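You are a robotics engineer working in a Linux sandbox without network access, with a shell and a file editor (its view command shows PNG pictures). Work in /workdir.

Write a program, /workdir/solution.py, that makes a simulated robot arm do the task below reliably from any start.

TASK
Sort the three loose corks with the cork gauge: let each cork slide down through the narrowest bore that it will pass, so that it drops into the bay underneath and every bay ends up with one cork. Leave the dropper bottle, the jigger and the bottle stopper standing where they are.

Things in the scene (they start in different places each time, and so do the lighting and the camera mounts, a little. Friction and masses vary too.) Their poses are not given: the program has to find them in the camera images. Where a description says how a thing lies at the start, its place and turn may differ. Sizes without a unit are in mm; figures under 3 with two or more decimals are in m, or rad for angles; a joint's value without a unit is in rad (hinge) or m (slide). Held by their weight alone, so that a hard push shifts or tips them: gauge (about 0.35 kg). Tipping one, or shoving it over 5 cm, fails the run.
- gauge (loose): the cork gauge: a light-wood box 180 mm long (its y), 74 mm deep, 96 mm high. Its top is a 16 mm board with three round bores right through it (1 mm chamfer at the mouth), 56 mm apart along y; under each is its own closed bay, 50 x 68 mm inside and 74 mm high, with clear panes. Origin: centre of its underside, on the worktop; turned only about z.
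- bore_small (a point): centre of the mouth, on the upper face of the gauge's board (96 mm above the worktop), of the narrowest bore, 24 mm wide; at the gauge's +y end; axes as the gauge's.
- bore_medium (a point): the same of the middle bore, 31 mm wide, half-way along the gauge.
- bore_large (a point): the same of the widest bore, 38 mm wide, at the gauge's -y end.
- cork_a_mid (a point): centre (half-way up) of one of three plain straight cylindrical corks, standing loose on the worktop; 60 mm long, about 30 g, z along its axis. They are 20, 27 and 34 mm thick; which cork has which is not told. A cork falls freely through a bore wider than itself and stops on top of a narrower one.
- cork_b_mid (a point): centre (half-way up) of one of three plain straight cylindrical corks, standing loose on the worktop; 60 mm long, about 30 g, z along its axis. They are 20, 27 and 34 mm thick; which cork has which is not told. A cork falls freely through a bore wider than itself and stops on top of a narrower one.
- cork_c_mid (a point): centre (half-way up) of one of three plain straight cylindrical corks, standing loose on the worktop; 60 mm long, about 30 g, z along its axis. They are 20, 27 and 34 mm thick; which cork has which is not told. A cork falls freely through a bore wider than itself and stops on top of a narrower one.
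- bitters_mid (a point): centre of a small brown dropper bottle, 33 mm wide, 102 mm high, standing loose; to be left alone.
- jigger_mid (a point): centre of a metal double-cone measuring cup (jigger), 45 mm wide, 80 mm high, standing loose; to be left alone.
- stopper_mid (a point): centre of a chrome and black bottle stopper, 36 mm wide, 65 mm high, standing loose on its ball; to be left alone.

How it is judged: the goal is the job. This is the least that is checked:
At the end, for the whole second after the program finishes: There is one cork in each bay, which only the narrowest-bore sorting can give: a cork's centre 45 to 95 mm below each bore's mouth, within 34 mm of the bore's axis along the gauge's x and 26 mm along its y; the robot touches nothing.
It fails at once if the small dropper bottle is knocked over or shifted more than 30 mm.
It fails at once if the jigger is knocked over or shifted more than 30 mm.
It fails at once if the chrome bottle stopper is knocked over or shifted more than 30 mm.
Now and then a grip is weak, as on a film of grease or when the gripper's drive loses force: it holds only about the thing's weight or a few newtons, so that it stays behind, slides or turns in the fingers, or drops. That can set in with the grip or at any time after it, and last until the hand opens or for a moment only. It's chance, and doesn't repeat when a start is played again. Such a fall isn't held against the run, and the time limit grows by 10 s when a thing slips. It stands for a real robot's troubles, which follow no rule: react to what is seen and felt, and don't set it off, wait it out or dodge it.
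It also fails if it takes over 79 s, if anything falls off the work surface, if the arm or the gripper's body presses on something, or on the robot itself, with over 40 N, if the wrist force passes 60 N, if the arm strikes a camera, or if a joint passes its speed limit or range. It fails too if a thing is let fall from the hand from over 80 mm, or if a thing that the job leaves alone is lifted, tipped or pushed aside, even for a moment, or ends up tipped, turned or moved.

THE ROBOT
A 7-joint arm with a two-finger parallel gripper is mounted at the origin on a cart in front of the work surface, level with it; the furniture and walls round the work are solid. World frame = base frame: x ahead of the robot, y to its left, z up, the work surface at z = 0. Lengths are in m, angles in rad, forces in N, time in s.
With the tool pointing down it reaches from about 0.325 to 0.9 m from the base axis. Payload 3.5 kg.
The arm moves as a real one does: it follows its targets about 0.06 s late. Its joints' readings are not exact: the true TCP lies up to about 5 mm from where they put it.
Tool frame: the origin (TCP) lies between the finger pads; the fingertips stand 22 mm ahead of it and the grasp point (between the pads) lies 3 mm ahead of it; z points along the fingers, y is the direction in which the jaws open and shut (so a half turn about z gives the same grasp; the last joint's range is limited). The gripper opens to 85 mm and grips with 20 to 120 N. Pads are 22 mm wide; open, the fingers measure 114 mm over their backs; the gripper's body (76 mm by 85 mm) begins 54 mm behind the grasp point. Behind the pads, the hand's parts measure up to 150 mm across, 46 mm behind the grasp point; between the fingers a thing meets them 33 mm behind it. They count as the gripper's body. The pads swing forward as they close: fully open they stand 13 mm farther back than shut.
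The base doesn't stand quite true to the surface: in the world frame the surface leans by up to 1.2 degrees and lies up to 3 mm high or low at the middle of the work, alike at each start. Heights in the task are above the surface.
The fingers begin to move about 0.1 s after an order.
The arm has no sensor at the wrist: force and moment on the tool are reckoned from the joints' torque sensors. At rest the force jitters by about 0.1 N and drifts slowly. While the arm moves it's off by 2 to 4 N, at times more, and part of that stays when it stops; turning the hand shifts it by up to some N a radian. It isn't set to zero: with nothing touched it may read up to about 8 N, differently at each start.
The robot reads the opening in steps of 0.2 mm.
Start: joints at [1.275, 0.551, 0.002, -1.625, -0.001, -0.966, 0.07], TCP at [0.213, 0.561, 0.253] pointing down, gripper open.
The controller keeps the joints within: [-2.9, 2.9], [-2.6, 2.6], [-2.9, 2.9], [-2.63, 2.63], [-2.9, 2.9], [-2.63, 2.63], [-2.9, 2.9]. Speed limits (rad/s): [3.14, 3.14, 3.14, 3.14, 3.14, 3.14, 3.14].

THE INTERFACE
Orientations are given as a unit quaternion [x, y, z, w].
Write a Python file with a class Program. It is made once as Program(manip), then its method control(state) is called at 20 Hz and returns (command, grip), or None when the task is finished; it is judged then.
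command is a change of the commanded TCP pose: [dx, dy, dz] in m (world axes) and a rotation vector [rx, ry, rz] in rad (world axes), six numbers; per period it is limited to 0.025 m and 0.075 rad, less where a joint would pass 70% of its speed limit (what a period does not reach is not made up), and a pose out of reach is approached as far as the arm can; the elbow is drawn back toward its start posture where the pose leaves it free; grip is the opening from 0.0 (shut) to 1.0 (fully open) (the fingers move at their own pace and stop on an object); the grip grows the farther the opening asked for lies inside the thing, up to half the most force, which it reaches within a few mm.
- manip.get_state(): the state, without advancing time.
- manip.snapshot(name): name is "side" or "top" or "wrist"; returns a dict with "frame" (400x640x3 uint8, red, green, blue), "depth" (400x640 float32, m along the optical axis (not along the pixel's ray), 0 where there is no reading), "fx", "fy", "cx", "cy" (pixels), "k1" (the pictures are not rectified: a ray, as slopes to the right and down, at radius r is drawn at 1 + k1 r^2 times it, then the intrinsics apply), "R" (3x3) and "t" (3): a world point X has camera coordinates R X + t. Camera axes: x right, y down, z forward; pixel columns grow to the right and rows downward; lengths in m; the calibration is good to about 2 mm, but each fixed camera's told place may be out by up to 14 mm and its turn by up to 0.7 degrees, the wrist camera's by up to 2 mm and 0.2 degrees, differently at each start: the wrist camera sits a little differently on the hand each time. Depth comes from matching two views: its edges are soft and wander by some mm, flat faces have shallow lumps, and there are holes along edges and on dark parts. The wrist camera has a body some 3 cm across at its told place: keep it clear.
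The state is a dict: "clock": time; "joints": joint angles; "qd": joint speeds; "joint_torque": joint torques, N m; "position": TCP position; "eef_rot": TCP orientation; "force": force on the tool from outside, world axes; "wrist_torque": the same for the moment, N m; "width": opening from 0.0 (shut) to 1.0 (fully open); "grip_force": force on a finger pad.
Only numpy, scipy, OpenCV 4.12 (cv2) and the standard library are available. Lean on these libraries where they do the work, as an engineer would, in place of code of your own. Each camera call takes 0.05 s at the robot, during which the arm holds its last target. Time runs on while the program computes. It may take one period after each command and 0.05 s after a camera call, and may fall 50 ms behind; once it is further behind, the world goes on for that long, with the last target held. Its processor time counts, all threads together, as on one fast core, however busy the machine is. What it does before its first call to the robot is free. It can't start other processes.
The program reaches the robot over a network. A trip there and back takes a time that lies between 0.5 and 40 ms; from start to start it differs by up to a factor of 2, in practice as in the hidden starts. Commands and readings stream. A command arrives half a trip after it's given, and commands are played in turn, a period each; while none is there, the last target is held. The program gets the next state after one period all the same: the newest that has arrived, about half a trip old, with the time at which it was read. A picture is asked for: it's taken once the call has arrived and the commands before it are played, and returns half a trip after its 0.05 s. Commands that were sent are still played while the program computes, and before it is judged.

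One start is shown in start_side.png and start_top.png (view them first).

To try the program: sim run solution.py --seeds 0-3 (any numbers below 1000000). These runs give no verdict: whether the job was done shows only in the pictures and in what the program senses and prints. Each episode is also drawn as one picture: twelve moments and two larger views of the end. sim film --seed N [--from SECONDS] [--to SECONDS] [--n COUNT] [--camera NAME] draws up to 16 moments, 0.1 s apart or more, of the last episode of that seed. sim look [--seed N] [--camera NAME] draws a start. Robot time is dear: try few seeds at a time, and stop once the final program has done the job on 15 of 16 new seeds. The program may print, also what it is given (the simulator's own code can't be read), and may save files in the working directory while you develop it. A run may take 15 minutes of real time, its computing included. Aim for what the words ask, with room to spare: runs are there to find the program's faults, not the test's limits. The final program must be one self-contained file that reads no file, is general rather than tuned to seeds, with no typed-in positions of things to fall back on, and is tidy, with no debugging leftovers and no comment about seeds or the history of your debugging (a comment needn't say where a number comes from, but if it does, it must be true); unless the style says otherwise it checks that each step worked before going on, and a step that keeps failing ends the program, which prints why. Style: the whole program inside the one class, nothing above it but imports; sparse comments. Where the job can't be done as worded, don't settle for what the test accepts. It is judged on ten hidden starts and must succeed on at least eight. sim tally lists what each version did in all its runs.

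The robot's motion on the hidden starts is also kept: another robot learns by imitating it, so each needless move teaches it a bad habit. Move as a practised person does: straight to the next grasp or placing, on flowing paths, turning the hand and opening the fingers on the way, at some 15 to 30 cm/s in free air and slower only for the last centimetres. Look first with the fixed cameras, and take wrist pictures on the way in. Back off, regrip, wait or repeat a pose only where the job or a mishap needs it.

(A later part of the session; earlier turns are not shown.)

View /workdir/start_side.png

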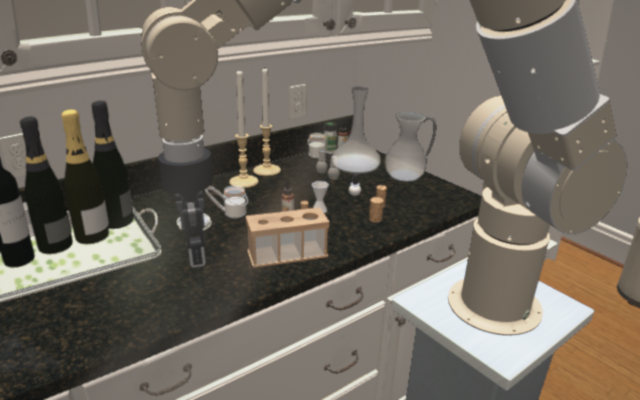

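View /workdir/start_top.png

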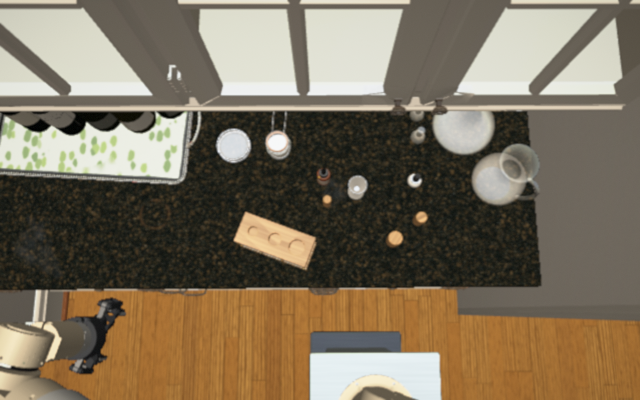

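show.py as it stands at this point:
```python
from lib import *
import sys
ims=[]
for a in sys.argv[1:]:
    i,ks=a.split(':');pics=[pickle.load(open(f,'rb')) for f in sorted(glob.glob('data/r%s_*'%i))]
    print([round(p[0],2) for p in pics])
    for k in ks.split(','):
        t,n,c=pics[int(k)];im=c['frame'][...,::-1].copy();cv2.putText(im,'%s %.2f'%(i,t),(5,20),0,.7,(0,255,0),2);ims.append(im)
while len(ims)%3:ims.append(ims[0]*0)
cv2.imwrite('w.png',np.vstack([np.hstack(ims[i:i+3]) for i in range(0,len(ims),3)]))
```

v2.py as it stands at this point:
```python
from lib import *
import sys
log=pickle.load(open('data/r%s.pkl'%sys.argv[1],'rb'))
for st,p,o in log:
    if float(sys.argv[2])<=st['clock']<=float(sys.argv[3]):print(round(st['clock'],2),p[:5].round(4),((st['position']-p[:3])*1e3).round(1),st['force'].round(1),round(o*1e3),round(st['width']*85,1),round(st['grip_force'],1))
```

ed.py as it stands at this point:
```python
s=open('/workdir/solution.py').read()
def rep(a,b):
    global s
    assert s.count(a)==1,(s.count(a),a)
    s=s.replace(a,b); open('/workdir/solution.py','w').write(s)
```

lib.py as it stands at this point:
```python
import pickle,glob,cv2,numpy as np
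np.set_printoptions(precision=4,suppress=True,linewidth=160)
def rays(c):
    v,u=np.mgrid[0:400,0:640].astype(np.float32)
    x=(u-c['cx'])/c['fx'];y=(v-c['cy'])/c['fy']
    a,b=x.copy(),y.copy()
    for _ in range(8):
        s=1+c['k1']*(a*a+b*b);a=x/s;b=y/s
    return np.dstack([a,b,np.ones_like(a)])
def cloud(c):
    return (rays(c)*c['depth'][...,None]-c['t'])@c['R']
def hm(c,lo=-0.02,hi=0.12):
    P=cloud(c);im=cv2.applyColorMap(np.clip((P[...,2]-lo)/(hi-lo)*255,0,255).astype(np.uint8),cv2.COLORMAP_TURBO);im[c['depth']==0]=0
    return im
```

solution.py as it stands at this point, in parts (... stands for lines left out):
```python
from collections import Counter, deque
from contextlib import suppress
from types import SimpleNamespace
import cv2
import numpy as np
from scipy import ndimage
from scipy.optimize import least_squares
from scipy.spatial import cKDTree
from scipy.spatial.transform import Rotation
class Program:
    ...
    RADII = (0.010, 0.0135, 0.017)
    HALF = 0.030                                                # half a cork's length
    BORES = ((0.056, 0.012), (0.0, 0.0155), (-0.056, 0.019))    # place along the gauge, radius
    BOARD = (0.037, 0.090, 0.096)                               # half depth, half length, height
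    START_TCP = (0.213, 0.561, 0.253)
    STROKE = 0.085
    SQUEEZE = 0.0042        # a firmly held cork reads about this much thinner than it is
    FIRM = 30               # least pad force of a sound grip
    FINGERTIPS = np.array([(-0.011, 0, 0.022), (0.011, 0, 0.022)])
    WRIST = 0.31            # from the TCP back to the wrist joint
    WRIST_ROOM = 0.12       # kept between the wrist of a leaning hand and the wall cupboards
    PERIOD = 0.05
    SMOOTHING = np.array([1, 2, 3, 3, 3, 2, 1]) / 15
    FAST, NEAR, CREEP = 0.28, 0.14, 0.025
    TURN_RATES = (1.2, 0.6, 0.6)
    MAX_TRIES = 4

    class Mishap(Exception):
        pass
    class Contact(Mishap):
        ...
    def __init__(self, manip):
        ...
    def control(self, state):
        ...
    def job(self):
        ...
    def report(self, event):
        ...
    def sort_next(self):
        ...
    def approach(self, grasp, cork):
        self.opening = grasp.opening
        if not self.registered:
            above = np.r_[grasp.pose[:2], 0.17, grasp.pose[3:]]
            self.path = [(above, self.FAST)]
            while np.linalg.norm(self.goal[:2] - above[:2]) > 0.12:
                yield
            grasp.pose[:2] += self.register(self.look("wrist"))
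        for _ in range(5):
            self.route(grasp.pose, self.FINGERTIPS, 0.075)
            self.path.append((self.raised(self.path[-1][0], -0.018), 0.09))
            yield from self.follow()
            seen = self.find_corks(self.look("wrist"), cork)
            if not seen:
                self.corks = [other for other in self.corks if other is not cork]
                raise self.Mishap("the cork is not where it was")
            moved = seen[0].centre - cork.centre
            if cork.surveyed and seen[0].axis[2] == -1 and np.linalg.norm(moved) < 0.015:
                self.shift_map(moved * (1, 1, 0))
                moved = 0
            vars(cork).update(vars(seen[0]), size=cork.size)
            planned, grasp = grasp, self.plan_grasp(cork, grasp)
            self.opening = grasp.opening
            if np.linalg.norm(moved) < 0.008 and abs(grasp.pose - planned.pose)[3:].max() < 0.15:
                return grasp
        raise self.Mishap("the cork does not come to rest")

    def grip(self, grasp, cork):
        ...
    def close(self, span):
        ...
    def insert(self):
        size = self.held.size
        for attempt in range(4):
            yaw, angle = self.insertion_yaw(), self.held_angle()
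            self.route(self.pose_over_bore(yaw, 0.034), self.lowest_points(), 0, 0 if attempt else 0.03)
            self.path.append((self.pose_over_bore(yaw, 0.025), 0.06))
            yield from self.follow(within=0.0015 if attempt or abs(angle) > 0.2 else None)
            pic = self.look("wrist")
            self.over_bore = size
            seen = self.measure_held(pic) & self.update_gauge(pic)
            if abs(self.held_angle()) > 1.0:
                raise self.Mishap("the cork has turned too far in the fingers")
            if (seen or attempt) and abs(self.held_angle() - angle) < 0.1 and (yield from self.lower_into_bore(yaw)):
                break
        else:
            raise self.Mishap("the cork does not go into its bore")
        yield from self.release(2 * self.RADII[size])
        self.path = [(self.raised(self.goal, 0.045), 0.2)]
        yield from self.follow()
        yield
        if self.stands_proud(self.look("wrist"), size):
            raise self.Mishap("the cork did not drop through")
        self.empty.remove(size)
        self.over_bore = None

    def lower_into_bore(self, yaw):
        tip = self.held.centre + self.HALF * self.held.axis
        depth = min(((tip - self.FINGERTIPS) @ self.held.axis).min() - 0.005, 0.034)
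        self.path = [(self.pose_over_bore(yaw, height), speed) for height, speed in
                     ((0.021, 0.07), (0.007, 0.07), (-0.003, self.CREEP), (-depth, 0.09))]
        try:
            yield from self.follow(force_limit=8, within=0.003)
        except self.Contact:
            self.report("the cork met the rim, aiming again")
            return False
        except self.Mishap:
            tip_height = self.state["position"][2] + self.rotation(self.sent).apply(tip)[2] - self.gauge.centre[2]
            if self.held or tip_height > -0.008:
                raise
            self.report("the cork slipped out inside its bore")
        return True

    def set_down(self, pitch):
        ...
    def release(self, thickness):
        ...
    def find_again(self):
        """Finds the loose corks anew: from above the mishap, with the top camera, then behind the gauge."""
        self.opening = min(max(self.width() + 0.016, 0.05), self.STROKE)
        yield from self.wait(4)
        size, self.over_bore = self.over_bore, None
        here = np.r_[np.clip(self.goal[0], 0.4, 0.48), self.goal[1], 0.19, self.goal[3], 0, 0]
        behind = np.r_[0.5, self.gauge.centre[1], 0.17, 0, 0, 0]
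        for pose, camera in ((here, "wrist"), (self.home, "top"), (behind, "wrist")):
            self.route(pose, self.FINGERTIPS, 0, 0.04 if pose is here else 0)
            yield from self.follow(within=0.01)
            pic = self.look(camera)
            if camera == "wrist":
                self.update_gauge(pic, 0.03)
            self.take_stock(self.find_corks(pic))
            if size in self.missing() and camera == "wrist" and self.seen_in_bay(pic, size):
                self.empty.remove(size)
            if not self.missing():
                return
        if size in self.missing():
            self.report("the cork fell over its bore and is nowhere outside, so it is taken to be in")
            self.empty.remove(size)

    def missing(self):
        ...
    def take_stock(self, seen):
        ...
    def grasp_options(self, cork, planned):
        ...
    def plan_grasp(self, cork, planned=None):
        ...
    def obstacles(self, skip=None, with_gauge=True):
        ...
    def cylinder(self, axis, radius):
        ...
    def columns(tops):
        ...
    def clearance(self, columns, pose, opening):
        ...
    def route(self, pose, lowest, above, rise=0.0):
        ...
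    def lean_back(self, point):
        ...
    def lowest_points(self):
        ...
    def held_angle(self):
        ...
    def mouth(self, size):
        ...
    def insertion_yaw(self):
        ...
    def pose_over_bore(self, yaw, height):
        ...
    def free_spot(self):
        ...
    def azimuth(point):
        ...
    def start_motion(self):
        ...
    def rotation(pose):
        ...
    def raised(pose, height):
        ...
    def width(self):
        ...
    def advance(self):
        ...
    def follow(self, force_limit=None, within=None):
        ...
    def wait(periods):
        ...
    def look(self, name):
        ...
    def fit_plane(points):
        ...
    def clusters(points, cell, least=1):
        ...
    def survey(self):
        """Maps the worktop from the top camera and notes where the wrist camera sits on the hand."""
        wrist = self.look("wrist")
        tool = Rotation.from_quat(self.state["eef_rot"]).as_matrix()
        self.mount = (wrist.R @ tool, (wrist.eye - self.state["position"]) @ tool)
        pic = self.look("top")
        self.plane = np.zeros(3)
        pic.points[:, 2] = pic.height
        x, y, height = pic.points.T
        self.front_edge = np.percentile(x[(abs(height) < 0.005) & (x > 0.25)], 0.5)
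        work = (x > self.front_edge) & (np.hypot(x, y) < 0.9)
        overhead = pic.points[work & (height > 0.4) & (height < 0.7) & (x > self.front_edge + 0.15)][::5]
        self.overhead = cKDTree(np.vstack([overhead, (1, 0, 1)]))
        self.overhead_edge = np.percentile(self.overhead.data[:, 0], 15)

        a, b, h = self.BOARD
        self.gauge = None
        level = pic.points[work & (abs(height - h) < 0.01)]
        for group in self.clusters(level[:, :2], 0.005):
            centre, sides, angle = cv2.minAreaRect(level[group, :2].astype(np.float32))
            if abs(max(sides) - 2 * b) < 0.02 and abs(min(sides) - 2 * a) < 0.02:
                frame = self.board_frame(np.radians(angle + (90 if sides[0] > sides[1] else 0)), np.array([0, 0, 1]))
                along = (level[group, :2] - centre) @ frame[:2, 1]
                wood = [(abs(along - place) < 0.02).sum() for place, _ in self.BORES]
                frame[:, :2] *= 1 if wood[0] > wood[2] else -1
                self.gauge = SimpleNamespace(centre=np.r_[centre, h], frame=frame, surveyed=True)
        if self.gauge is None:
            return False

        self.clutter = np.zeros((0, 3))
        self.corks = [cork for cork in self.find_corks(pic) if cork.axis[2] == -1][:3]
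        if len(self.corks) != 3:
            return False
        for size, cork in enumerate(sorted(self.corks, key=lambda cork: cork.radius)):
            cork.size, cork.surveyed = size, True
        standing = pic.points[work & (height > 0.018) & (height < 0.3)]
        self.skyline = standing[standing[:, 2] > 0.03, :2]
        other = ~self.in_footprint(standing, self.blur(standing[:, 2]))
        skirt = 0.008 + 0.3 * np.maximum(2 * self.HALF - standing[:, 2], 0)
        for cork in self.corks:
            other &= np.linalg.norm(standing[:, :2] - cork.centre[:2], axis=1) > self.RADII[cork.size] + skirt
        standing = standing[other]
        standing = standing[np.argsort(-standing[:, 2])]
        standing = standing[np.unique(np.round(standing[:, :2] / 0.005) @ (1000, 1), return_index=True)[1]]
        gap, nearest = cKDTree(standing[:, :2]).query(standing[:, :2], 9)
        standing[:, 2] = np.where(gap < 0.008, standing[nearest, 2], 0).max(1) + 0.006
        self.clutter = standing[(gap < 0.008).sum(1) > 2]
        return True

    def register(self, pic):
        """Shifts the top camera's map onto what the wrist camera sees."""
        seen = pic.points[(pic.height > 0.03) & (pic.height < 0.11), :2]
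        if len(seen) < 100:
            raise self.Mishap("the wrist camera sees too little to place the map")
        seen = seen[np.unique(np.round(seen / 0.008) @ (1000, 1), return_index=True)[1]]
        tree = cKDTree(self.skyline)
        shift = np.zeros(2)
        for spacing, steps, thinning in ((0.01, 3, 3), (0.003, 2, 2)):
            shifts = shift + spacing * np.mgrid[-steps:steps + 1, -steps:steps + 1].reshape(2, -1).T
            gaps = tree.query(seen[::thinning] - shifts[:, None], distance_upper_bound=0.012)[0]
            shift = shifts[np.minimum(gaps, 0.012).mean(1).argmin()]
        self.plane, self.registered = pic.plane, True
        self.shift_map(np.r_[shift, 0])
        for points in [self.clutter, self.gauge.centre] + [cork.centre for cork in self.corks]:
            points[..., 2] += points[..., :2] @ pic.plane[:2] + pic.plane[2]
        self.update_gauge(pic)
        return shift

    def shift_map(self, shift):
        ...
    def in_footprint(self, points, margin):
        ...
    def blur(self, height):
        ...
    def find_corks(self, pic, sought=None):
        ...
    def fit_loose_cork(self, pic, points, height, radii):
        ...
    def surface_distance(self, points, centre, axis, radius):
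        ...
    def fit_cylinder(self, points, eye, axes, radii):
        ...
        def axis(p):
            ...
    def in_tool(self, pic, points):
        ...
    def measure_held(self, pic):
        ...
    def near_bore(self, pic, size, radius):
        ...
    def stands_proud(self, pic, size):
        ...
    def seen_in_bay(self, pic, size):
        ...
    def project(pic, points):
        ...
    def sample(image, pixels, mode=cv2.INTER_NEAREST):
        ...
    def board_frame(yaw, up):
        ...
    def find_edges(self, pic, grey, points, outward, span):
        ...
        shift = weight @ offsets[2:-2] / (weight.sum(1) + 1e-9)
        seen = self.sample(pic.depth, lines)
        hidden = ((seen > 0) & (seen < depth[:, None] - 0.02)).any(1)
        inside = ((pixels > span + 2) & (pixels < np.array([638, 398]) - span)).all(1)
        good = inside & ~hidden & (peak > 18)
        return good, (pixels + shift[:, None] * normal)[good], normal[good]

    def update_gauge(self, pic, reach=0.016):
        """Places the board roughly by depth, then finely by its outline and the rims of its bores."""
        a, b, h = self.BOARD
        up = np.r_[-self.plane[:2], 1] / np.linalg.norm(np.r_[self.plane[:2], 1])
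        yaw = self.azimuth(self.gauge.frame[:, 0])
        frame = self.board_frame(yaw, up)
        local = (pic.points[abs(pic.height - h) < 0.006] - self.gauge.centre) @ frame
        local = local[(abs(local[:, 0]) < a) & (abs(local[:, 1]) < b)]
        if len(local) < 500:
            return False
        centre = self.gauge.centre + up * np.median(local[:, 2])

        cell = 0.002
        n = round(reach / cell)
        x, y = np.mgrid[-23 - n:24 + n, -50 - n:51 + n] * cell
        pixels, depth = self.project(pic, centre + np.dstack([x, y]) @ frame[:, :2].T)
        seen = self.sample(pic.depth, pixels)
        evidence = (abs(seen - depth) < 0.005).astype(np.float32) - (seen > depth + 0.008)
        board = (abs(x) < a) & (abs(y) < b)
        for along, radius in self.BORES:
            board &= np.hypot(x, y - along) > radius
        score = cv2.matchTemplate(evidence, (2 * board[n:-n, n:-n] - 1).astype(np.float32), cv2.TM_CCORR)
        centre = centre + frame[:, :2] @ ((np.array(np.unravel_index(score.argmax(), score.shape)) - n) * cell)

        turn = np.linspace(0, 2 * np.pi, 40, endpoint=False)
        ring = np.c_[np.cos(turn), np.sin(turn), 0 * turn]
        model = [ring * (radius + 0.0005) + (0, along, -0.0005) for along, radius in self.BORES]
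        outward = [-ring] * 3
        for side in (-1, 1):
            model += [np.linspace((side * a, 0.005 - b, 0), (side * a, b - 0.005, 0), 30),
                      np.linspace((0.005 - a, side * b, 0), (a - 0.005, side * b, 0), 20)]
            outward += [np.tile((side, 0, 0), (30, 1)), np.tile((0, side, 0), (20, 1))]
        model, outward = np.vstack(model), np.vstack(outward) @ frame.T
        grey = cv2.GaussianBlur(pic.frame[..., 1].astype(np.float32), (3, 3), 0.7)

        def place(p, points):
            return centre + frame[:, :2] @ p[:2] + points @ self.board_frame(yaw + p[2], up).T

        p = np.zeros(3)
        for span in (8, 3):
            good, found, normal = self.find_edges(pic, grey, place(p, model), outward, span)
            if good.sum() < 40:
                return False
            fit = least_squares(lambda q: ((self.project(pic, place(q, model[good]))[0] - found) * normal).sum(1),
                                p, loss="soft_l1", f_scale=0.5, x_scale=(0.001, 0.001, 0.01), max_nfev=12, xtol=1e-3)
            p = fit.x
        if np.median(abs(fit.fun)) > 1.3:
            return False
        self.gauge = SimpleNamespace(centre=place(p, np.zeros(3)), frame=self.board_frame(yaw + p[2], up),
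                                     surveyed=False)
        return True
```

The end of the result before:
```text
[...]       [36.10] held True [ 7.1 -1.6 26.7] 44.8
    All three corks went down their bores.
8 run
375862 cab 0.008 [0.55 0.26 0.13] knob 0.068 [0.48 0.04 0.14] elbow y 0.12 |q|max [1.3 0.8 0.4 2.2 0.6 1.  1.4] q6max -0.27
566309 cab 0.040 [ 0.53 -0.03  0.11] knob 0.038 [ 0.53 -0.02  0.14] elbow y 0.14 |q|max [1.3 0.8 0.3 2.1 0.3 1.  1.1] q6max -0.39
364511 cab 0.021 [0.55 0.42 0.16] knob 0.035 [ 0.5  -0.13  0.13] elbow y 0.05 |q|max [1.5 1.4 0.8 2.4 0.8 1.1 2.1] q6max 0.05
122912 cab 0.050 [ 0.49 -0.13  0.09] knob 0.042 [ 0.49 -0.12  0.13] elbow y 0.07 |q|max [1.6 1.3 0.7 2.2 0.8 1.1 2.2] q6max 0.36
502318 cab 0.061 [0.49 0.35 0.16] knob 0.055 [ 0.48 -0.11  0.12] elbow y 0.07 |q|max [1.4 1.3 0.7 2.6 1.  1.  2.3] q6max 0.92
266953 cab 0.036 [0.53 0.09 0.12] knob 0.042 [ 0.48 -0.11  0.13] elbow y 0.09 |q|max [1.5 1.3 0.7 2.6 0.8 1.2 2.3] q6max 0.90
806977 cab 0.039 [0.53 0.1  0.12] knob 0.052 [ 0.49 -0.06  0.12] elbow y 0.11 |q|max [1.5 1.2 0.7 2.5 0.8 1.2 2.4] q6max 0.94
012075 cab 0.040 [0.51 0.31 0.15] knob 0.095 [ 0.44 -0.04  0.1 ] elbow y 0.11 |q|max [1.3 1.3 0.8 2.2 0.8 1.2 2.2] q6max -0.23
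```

```bash
cd /workdir; sed -n '/seed 30:/,/24.9 s/p' o.txt | grep 'shift\|gauge\|held'; python3 show.py 502318:1,2,3,12,13,14; python3 v2.py 502318 19.4 21.5
```

View /workdir/w.png

```text
      [1.38] gauge True [  4.  -11.5  -0.4]
      [1.38] shift [ 0.007 -0.036]
      [8.07] gauge True [-0.9  2.2  0.1]
      [12.36] held True [-1.2 -1.3 26.1] 0.5
      [12.36] gauge True [-0.8 -3.7 -0.2]
      [19.62] held True [-0.5 -1.1 31. ] 0.3
      [19.62] gauge True [ 1.2 11.9 -0.1]
      [21.43] held True [-1.7 -1.1 19.3] 2.4
      [21.43] gauge False [0. 0. 0.]
      [22.79] held True [-1.7 -1.2 19.3] 2.4
      [22.79] gauge False [0. 0. 0.]
      [24.01] held True [-1.7 -1.1 19.4] 2.5
      [24.01] gauge False [0. 0. 0.]
[0.0, 0.0, 1.38, 2.29, 2.8, 8.07, 9.43, 9.94, 12.36, 14.07, 15.99, 16.5, 19.62, 21.43, 22.79, 24.01, 28.32, 28.83, 31.05, 31.62, 32.83, 34.04, 38.06, 38.57, 40.78, 42.55, 45.81, 54.07, 61.73, 63.4]
19.42 [ 0.4886  0.3125  0.187   1.1921 -0.0113] [ -1.9 -22.2   1.3] [ 0.9 -2.2  1.3] 4 18.4 5.9
19.47 [ 0.4888  0.3209  0.1869  1.1921 -0.0116] [ -1.9 -19.    1.6] [ 0.9 -1.   1.4] 4 18.4 5.9
19.52 [ 0.489   0.3274  0.1863  1.1921 -0.0117] [ -1.8 -15.1   2.3] [ 1.3 -1.3  2.7] 4 18.4 5.9
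19.57 [ 0.4891  0.3319  0.1852  1.1921 -0.0119] [ -1.7 -10.8   3.5] [ 1.5 -1.2  2.4] 4 18.4 5.9
19.62 [ 0.4892  0.3349  0.1836  1.1921 -0.0118] [-1.5 -6.8  4.5] [ 0.7 -2.2  2.6] 4 18.4 5.9
19.73 [ 0.4894  0.3369  0.182   1.1921 -0.0116] [-1.9 -3.3  2.8] [ 0.  -1.2  1. ] 4 18.4 5.9
19.78 [ 0.4896  0.3386  0.1806  1.1921 -0.0111] [-1.2 -6.1  3.8] [ 0.6 -2.4  2.5] 4 18.4 5.9
19.83 [ 0.49    0.3406  0.1796  1.1921 -0.0104] [-0.8 -6.4  3.6] [ 0.6 -3.2  2.4] 4 18.4 5.9
19.88 [ 0.4904  0.3429  0.1789  1.1921 -0.0096] [-1.4 -5.9  2.3] [-0.7 -2.9  1.9] 4 18.4 5.9
19.93 [ 0.4908  0.3451  0.1778  1.1921 -0.0088] [-1.6 -5.6  1.7] [-0.8 -3.3  1.7] 4 18.4 5.9
19.98 [ 0.4911  0.3468  0.1762  1.1921 -0.0081] [-1.1 -5.   2.3] [-0.  -3.2  1.7] 4 18.4 5.9
20.03 [ 0.4913  0.3479  0.1739  1.1921 -0.0077] [-0.4 -3.5  3.8] [-0.2 -3.   1.9] 4 18.4 5.9
20.08 [ 0.4914  0.3484  0.1712  1.1921 -0.0076] [-0.1 -1.7  5.2] [ 0.3 -2.7  3.2] 4 18.4 5.9
20.13 [ 0.4914  0.3486  0.1685  1.1921 -0.0075] [-0.3 -0.4  5.7] [ 0.2 -2.1  3.6] 4 18.4 5.9
20.18 [ 0.4914  0.3486  0.1662  1.1921 -0.0075] [-0.   0.3  5.4] [ 0.3 -0.9  3.7] 4 18.4 5.9
20.23 [ 0.4914  0.3486  0.1642  1.1921 -0.0075] [0.  0.7 4.4] [ 0.6 -1.2  4.2] 4 18.4 5.9
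20.28 [ 0.4914  0.3487  0.1627  1.1921 -0.0075] [-0.6  0.7  3.2] [-0.  -0.9  3.4] 4 18.4 5.9
20.33 [ 0.4914  0.3487  0.1613  1.1921 -0.0075] [-0.9  0.5  2.2] [ 0.5 -0.1  3. ] 4 18.4 5.9
20.38 [ 0.4913  0.3487  0.1601  1.1921 -0.0075] [-0.8  0.3  1.9] [1.2 0.1 3.1] 4 18.4 5.9
20.43 [ 0.4913  0.3487  0.1587  1.1921 -0.0075] [-0.6  0.2  2.2] [ 1.2 -0.2  2.9] 4 18.4 5.9
20.48 [ 0.4913  0.3487  0.1571  1.1921 -0.0075] [-0.3  0.3  2.9] [ 1.  -0.2  3. ] 4 18.4 5.9
20.53 [ 0.4913  0.3488  0.1548  1.1921 -0.0075] [-0.1  0.3  4. ] [ 0.5 -0.4  3.8] 4 18.4 5.9
20.58 [ 0.4913  0.3488  0.152   1.1921 -0.0075] [0.  0.3 5.5] [ 0.  -0.2  4.5] 4 18.4 6.1
20.63 [ 0.4913  0.3489  0.1485  1.1921 -0.0075] [0.1 0.3 7.1] [ 0.3 -0.6  4.4] 4 18.4 5.9
20.68 [ 0.4912  0.3489  0.1444  1.1921 -0.0075] [0.2 0.3 8.5] [ 0.8 -1.2  5. ] 4 18.4 5.9
20.73 [ 0.4912  0.349   0.14    1.1921 -0.0075] [0.2 0.3 9.2] [ 1.4 -1.3  4.6] 4 18.4 5.9
20.78 [ 0.4912  0.349   0.1496  1.1921 -0.0075] [ 0.2  0.1 -3.7] [-4.3 -4.  40.5] 4 16.9 57.7
20.83 [ 0.4912  0.349   0.1516  1.1921 -0.0075] [ 0.6 -0.1 -6.4] [-4.7 -2.4 46.9] 4 16.7 57.5
20.88 [ 0.4912  0.349   0.1556  1.1921 -0.0075] [  0.2  -0.1 -10.1] [5.7 0.6 2.3] 4 16.6 58.5
20.93 [ 0.4912  0.349   0.1616  1.1921 -0.0075] [ -1.3  -0.9 -13.3] [ 1.9 -2.4 -0.3] 4 16.6 58.4
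20.98 [ 0.4912  0.349   0.1691  1.1921 -0.0075] [ -1.1  -0.3 -16. ] [ 2.2 -0.1  0.1] 4 16.6 58.4
21.03 [ 0.4913  0.3489  0.1765  1.1921 -0.0075] [ -1.7  -0.6 -18.6] [ 1.8  0.2 -0.6] 4 16.6 58.4
21.08 [ 0.4913  0.3487  0.1823  1.1921 -0.0075] [ -1.9  -0.7 -17.3] [ 0.7 -1.7 -1.8] 4 16.6 58.4
21.13 [ 0.4914  0.3486  0.1857  1.1921 -0.0075] [ -0.8  -0.1 -11.5] [ 0.3 -2.2  1.1] 4 16.6 58.4
21.18 [ 0.4915  0.3484  0.1867  1.1921 -0.0075] [ 0.3  0.7 -4.3] [ 0.3 -1.4  1.5] 4 16.6 58.4
21.23 [ 0.4915  0.3483  0.1862  1.1921 -0.0075] [1.1 1.1 1.6] [ 0.  -2.6  1.3] 4 16.6 58.4
21.28 [ 0.4915  0.3483  0.1851  1.1921 -0.0075] [1.2 1.1 4.5] [-0.4 -1.8  1.4] 4 16.6 58.4
21.33 [ 0.4915  0.3483  0.1842  1.1921 -0.0075] [0.7 0.8 4.3] [-0.6 -1.8  1.7] 4 16.6 58.4
21.38 [ 0.4915  0.3483  0.1838  1.1921 -0.0075] [0.  0.3 2.6] [ 0.  -2.9  2.1] 4 16.6 58.4
21.43 [ 0.4915  0.3484  0.1835  1.1921 -0.007 ] [-0.6  0.   0.7] [-0.  -2.6  2.3] 4 16.6 58.4
```

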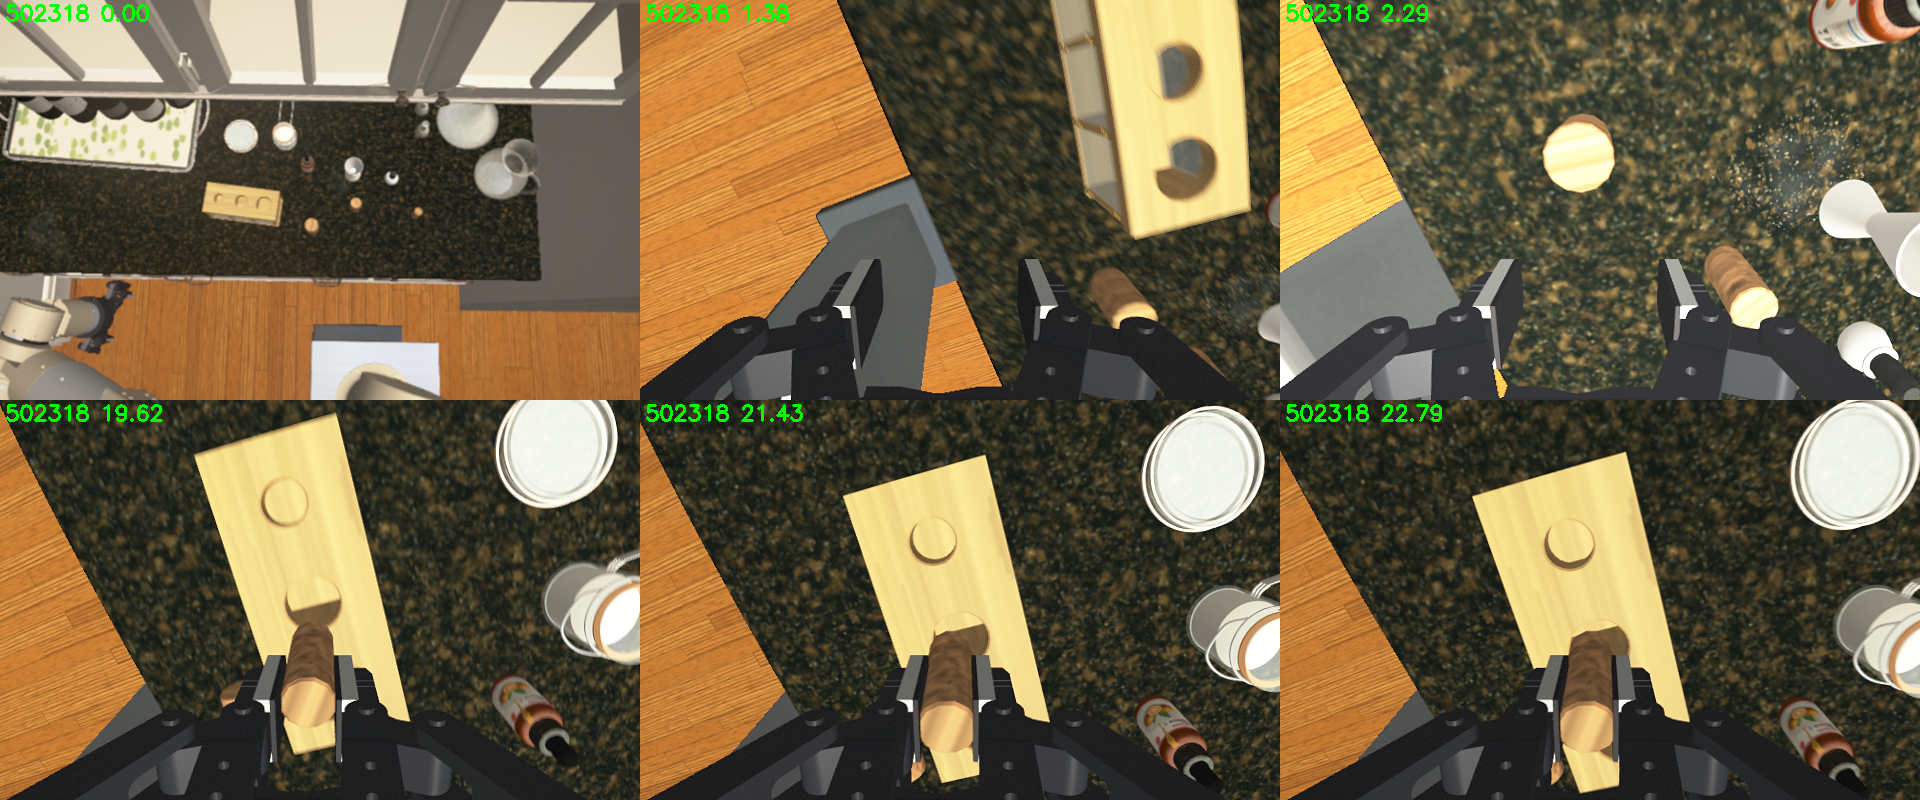

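```bash
cd /workdir; python3 - <<'E'
from ed import rep
import ed
rep("        self.skyline = standing[standing[:, 2] > 0.03, :2]\n","        self.top_view = self.occupancy(pic)\n")
s=ed.s
a=s.index("    def register(");b=s.index("        self.plane, self.registered")
rep(s[a:b],'''    def occupancy(self, pic):
        """A plan of the worktop: 1 where something stands, -1 where it is bare, 0 where it is not seen."""
        cells = np.floor((pic.points[:, :2] - (0.2, -0.5)) / self.CELL).astype(int)
        plan = np.zeros((175, 300), np.float32)
        inside = ((cells >= 0) & (cells < plan.shape)).all(1)
        plan[tuple(cells[inside & (abs(pic.height) < 0.012)].T)] = -1
        plan[tuple(cells[inside & (pic.height > 0.045) & (pic.height < 0.11)].T)] = 1
        return plan

    def register(self, pic):
        """Shifts the top camera's map onto what the wrist camera sees."""
        n = round(0.04 / self.CELL)
        seen = self.occupancy(pic)[n:-n, n:-n]
        if (seen > 0).sum() < 30:
            raise self.Mishap("the wrist camera sees too little to place the map")
        score = cv2.matchTemplate(np.maximum(self.top_view, 0), seen, cv2.TM_CCORR)
        score = cv2.GaussianBlur(score, (3, 3), 0.7)
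        shift = self.CELL * (n - np.array(np.unravel_index(score.argmax(), score.shape)))
''')
rep("    PERIOD = 0.05\n","    CELL = 0.004\n    PERIOD = 0.05\n")
rep("def update_gauge(self, pic, reach=0.016):","def update_gauge(self, pic):")
rep("self.update_gauge(pic, 0.03)","self.update_gauge(pic)")
rep("""        n = round(reach / cell)
""","""        n = 32
""")
rep("""        centre = centre + frame[:, :2] @ ((np.array(np.unravel_index(score.argmax(), score.shape)) - n) * cell)
""","""        i, j = np.unravel_index(score.argmax(), score.shape)
        self.q=score[i, j]/np.count_nonzero(evidence[i:i + 47, j:j + 101]),np.count_nonzero(evidence[i:i + 47, j:j + 101])
        centre = centre + frame[:, :2] @ ((np.array([i, j]) - n) * cell)
""")
rep("""            if cork.surveyed and seen[0].axis[2] == -1 and np.linalg.norm(moved) < 0.015:
                self.shift_map(moved * (1, 1, 0))
                moved = 0
""","""            if cork.surveyed and seen[0].axis[2] == -1 and np.linalg.norm(moved) < 0.025:
                self.shift_map(moved * (1, 1, 0))
""")
rep("if np.linalg.norm(moved) < 0.008 and","if np.linalg.norm(moved) < (0.012 if cork.axis[2] == -1 else 0.006) and")
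rep("(-depth, 0.09)","(-depth, 0.075)")
rep("""            seen = self.measure_held(pic) & self.update_gauge(pic)
""","""            cork_seen, gauge_seen = self.measure_held(pic), self.update_gauge(pic)
""")
rep("""            if (seen or attempt) and abs(self.held_angle() - angle) < 0.1 and (yield from self.lower_into_bore(yaw)):
                break
""","""            aim = self.pose_over_bore(yaw, 0.025) - self.goal
            aimed = gauge_seen and (cork_seen or attempt) and np.hypot(*aim[:2]) < 0.008 and abs(aim[4]) < 0.1
            if aimed and (yield from self.lower_into_bore(yaw)):
                break
""")
rep("""            yaw, angle = self.insertion_yaw(), self.held_angle()
""","""            yaw = self.insertion_yaw()
""")
rep("if attempt or abs(angle) > 0.2 else","if attempt or abs(self.held_angle()) > 0.2 else")
E
cat > v7.py <<'E'
from lib import *
import solution,time
st=pickle.load(open(glob.glob('data/p0*')[0],'rb'))['st'];Q=[]
for f in sorted(glob.glob('data/r*_03.pkl')):
    A=[pickle.load(open(g,'rb')) for g in sorted(glob.glob(f[:-6]+'*'))];L=[a[2] for a in A]
    class M:
        def snapshot(s,n):return L.pop(0)
    S=solution.Program(M());S.state=st;S.start_motion();S.survey();g0=S.gauge.centre.copy();pic=S.look('wrist');t=time.process_time();sh=S.register(pic);t=time.process_time()-t
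    pic=S.look('wrist');E=[min((c.centre-k.centre for k in S.corks),key=np.linalg.norm) for c in S.find_corks(pic)]
    E=min(E,key=np.linalg.norm)[:2]*1e3 if E else np.zeros(2)
    G=[];o=''
    for a in A[4:]:
        S.q=None;pic=S.look(a[1])
        if a[1]=='top':continue
        r=S.update_gauge(pic)
        if r:G.append(S.gauge.centre)
        if S.q:Q.append((S.q[0],S.q[1],r,f[6:12],a[0],S.gauge.centre))
    if G:print(f[6:12],sh,'cork',E.round(0),'gauge',((np.median(G,0)-g0)[:2]*1e3-sh*1e3).round(0),'spread',(np.ptp(G,axis=0)*1e3).round(0),round(t,3))
print(len(Q),np.percentile([q[0] for q in Q],[1,5,50]))
for q in sorted(Q,key=lambda q:q[0])[:12]:print(q)
print([(round(float(q[0]),2),q[1],q[3],round(q[4],1)) for q in Q if not q[2]])
E
OMP_NUM_THREADS=1 OPENBLAS_NUM_THREADS=1 python3 v7.py
```

```text
002909 [0.004 0.008] cork [1. 2.] gauge [-0.  3.] spread [1. 0. 0.] 0.013
012075 [0.004 0.012] cork [4. 1.] gauge [ 1. -1.] spread [2. 1. 1.] 0.013
100929 [-0.012 -0.008] cork [2. 1.] gauge [0. 1.] spread [1. 0. 1.] 0.012
102997 [-0.008 -0.016] cork [2. 2.] gauge [0. 4.] spread [1. 4. 1.] 0.014
122912 [-0.008 -0.004] cork [ 0. -1.] gauge [5. 1.] spread [3. 3. 3.] 0.012
122999 [0.02 0.  ] cork [1. 2.] gauge [-0.  1.] spread [1. 2. 1.] 0.014
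215321 [ 0.012 -0.004] cork [ 4. -1.] gauge [-3. -1.] spread [1. 1. 0.] 0.004
266953 [ 0.    -0.024] cork [ 4. -3.] gauge [3. 2.] spread [5. 4. 3.] 0.006
288154 [-0.008 -0.008] cork [-0. -2.] gauge [ 3. -1.] spread [7. 6. 4.] 0.012
356930 [0.004 0.   ] cork [ 2. -0.] gauge [-3.  3.] spread [2. 1. 0.] 0.003
364511 [ 0.008 -0.016] cork [-1.  5.] gauge [1. 5.] spread [3. 2. 3.] 0.013
373665 [0.004 0.004] cork [ 1. -2.] gauge [ 2. -1.] spread [1. 1. 1.] 0.012
375862 [ 0.008 -0.004] cork [0. 4.] gauge [-0.  2.] spread [2. 2. 1.] 0.013
390120 [-0.004  0.   ] cork [ 6. -2.] gauge [-2.  2.] spread [1. 2. 1.] 0.007
406289 [ 0.012 -0.016] cork [-0.  4.] gauge [1. 2.] spread [5. 3. 3.] 0.014
429957 [-0.004 -0.004] cork [ 4. -0.] gauge [10. -1.] spread [8. 9. 3.] 0.014
480800 [ 0.012 -0.02 ] cork [-1.  1.] gauge [-2.  4.] spread [1. 2. 0.] 0.015
487047 [ 0.016 -0.008] cork [4. 1.] gauge [-1.  0.] spread [3. 1. 1.] 0.013
502318 [0.016 0.004] cork [-2.  2.] gauge [0. 3.] spread [3. 4. 1.] 0.014
528920 [-0.004 -0.008] cork [-3.  1.] gauge [-5.  6.] spread [1. 1. 0.] 0.004
548065 [0.004 0.012] cork [ 2. -4.] gauge [-3.  2.] spread [2. 3. 2.] 0.004
557815 [0.012 0.   ] cork [4. 4.] gauge [3. 4.] spread [2. 3. 0.] 0.013
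566309 [-0.004  0.004] cork [ 2. -0.] gauge [ 1. -2.] spread [1. 2. 1.] 0.014
569920 [-0.004  0.004] cork [ 2. -0.] gauge [ 1. -2.] spread [1. 1. 1.] 0.013
652701 [0.004 0.008] cork [6. 1.] gauge [2. 0.] spread [0. 1. 1.] 0.015
735270 [ 0.    -0.008] cork [ 4. -2.] gauge [2. 2.] spread [4. 3. 3.] 0.013
746164 [ 0.004 -0.016] cork [1. 0.] gauge [3. 4.] spread [3. 5. 2.] 0.015
746473 [ 0.008 -0.004] cork [0. 4.] gauge [-0.  2.] spread [1. 3. 1.] 0.015
795292 [0.004 0.008] cork [6. 1.] gauge [3. 1.] spread [1. 2. 1.] 0.015
806977 [0.004 0.008] cork [ 4. -3.] gauge [ 2. -3.] spread [6. 3. 4.] 0.013
812787 [0.004 0.012] cork [ 2. -4.] gauge [-4.  2.] spread [2. 2. 0.] 0.004
862530 [0.012 0.012] cork [ 3. -5.] gauge [1. 1.] spread [1. 2. 0.] 0.007
871618 [ 0.012 -0.016] cork [-0.  4.] gauge [1. 3.] spread [5. 3. 3.] 0.014
913156 [ 0.016 -0.012] cork [2. 3.] gauge [5. 5.] spread [3. 5. 5.] 0.015
915114 [0.004 0.   ] cork [-2.  6.] gauge [-0.  4.] spread [0. 0. 0.] 0.013
916303 [ 0.008 -0.016] cork [-1.  5.] gauge [1. 5.] spread [1. 0. 1.] 0.015
928507 [ 0.    -0.004] cork [6. 1.] gauge [2. 2.] spread [0. 0. 0.] 0.015
961165 [-0.004 -0.012] cork [3. 1.] gauge [-0.  2.] spread [1. 1. 0.] 0.015
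991543 [0.008 0.012] cork [1. 1.] gauge [-2.  2.] spread [3. 3. 2.] 0.008
336 [0.8091 0.9161 0.9586]
(np.float64(0.5604197901049476), np.int64(3335), False, '502318', 63.4, array([0.4878, 0.3388, 0.0977]))
(np.float64(0.6004464285714286), np.int64(896), False, '746164', 21.8917, array([0.4393, 0.2473, 0.0978]))
(np.float64(0.6619354838709678), np.int64(1550), False, '862530', 14.7333, array([0.5245, 0.3202, 0.0986]))
(np.float64(0.7838679539084398), np.int64(3211), True, '913156', 7.75, array([0.4474, 0.2515, 0.098 ]))
(np.float64(0.8559708295350957), np.int64(3291), True, '122912', 8.4083, array([0.4792, 0.212 , 0.0973]))
(np.float64(0.8660194174757282), np.int64(1030), False, '871618', 27.0583, array([0.4964, 0.271 , 0.0973]))
(np.float64(0.8820116054158608), np.int64(1034), False, '871618', 26.6417, array([0.4964, 0.271 , 0.0973]))
(np.float64(0.893719806763285), np.int64(3519), True, '288154', 13.6917, array([0.4985, 0.3615, 0.0991]))
(np.float64(0.8976982097186701), np.int64(782), False, '215321', 8.9917, array([0.465 , 0.2589, 0.096 ]))
(np.float64(0.8980248047772164), np.int64(4354), False, '288154', 34.9333, array([0.4942, 0.3581, 0.0959]))
(np.float64(0.8991596638655462), np.int64(833), False, '373665', 14.725, array([0.507 , 0.2368, 0.0988]))
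(np.float64(0.90510728316712), np.int64(3309), True, '266953', 20.5833, array([0.4924, 0.3295, 0.0992]))
[(0.98, np.int64(782), '012075', 20.5), (0.97, np.int64(762), '100929', 5.8), (0.94, np.int64(3116), '102997', 6.2), (0.95, np.int64(4210), '102997', 21.8), (0.9, np.int64(782), '215321', 9.0), (0.97, np.int64(3145), '266953', 7.1), (0.9, np.int64(4354), '288154', 34.9), (0.9, np.int64(833), '373665', 14.7), (0.94, np.int64(2931), '375862', 23.8), (0.94, np.int64(2931), '375862', 25.5), (0.98, np.int64(344), '390120', 14.7), (0.92, np.int64(3472), '429957', 33.8), (1.0, np.int64(557), '502318', 2.8), (0.94, np.int64(732), '502318', 28.3), (0.98, np.int64(772), '502318', 38.1), (0.56, np.int64(3335), '502318', 63.4), (1.0, np.int64(527), '548065', 8.2), (0.99, np.int64(844), '548065', 26.3), (0.91, np.int64(749), '735270', 23.4), (0.94, np.int64(502), '746164', 16.9), (0.6, np.int64(896), '746164', 21.9), (0.97, np.int64(981), '746473', 20.4), (1.0, np.int64(521), '812787', 8.2), (0.66, np.int64(1550), '862530', 14.7), (0.88, np.int64(1034), '871618', 26.6), (0.87, np.int64(1030), '871618', 27.1), (0.96, np.int64(3199), '913156', 20.3), (0.95, np.int64(954), '961165', 20.6), (0.91, np.int64(1094), '991543', 25.4)]
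```

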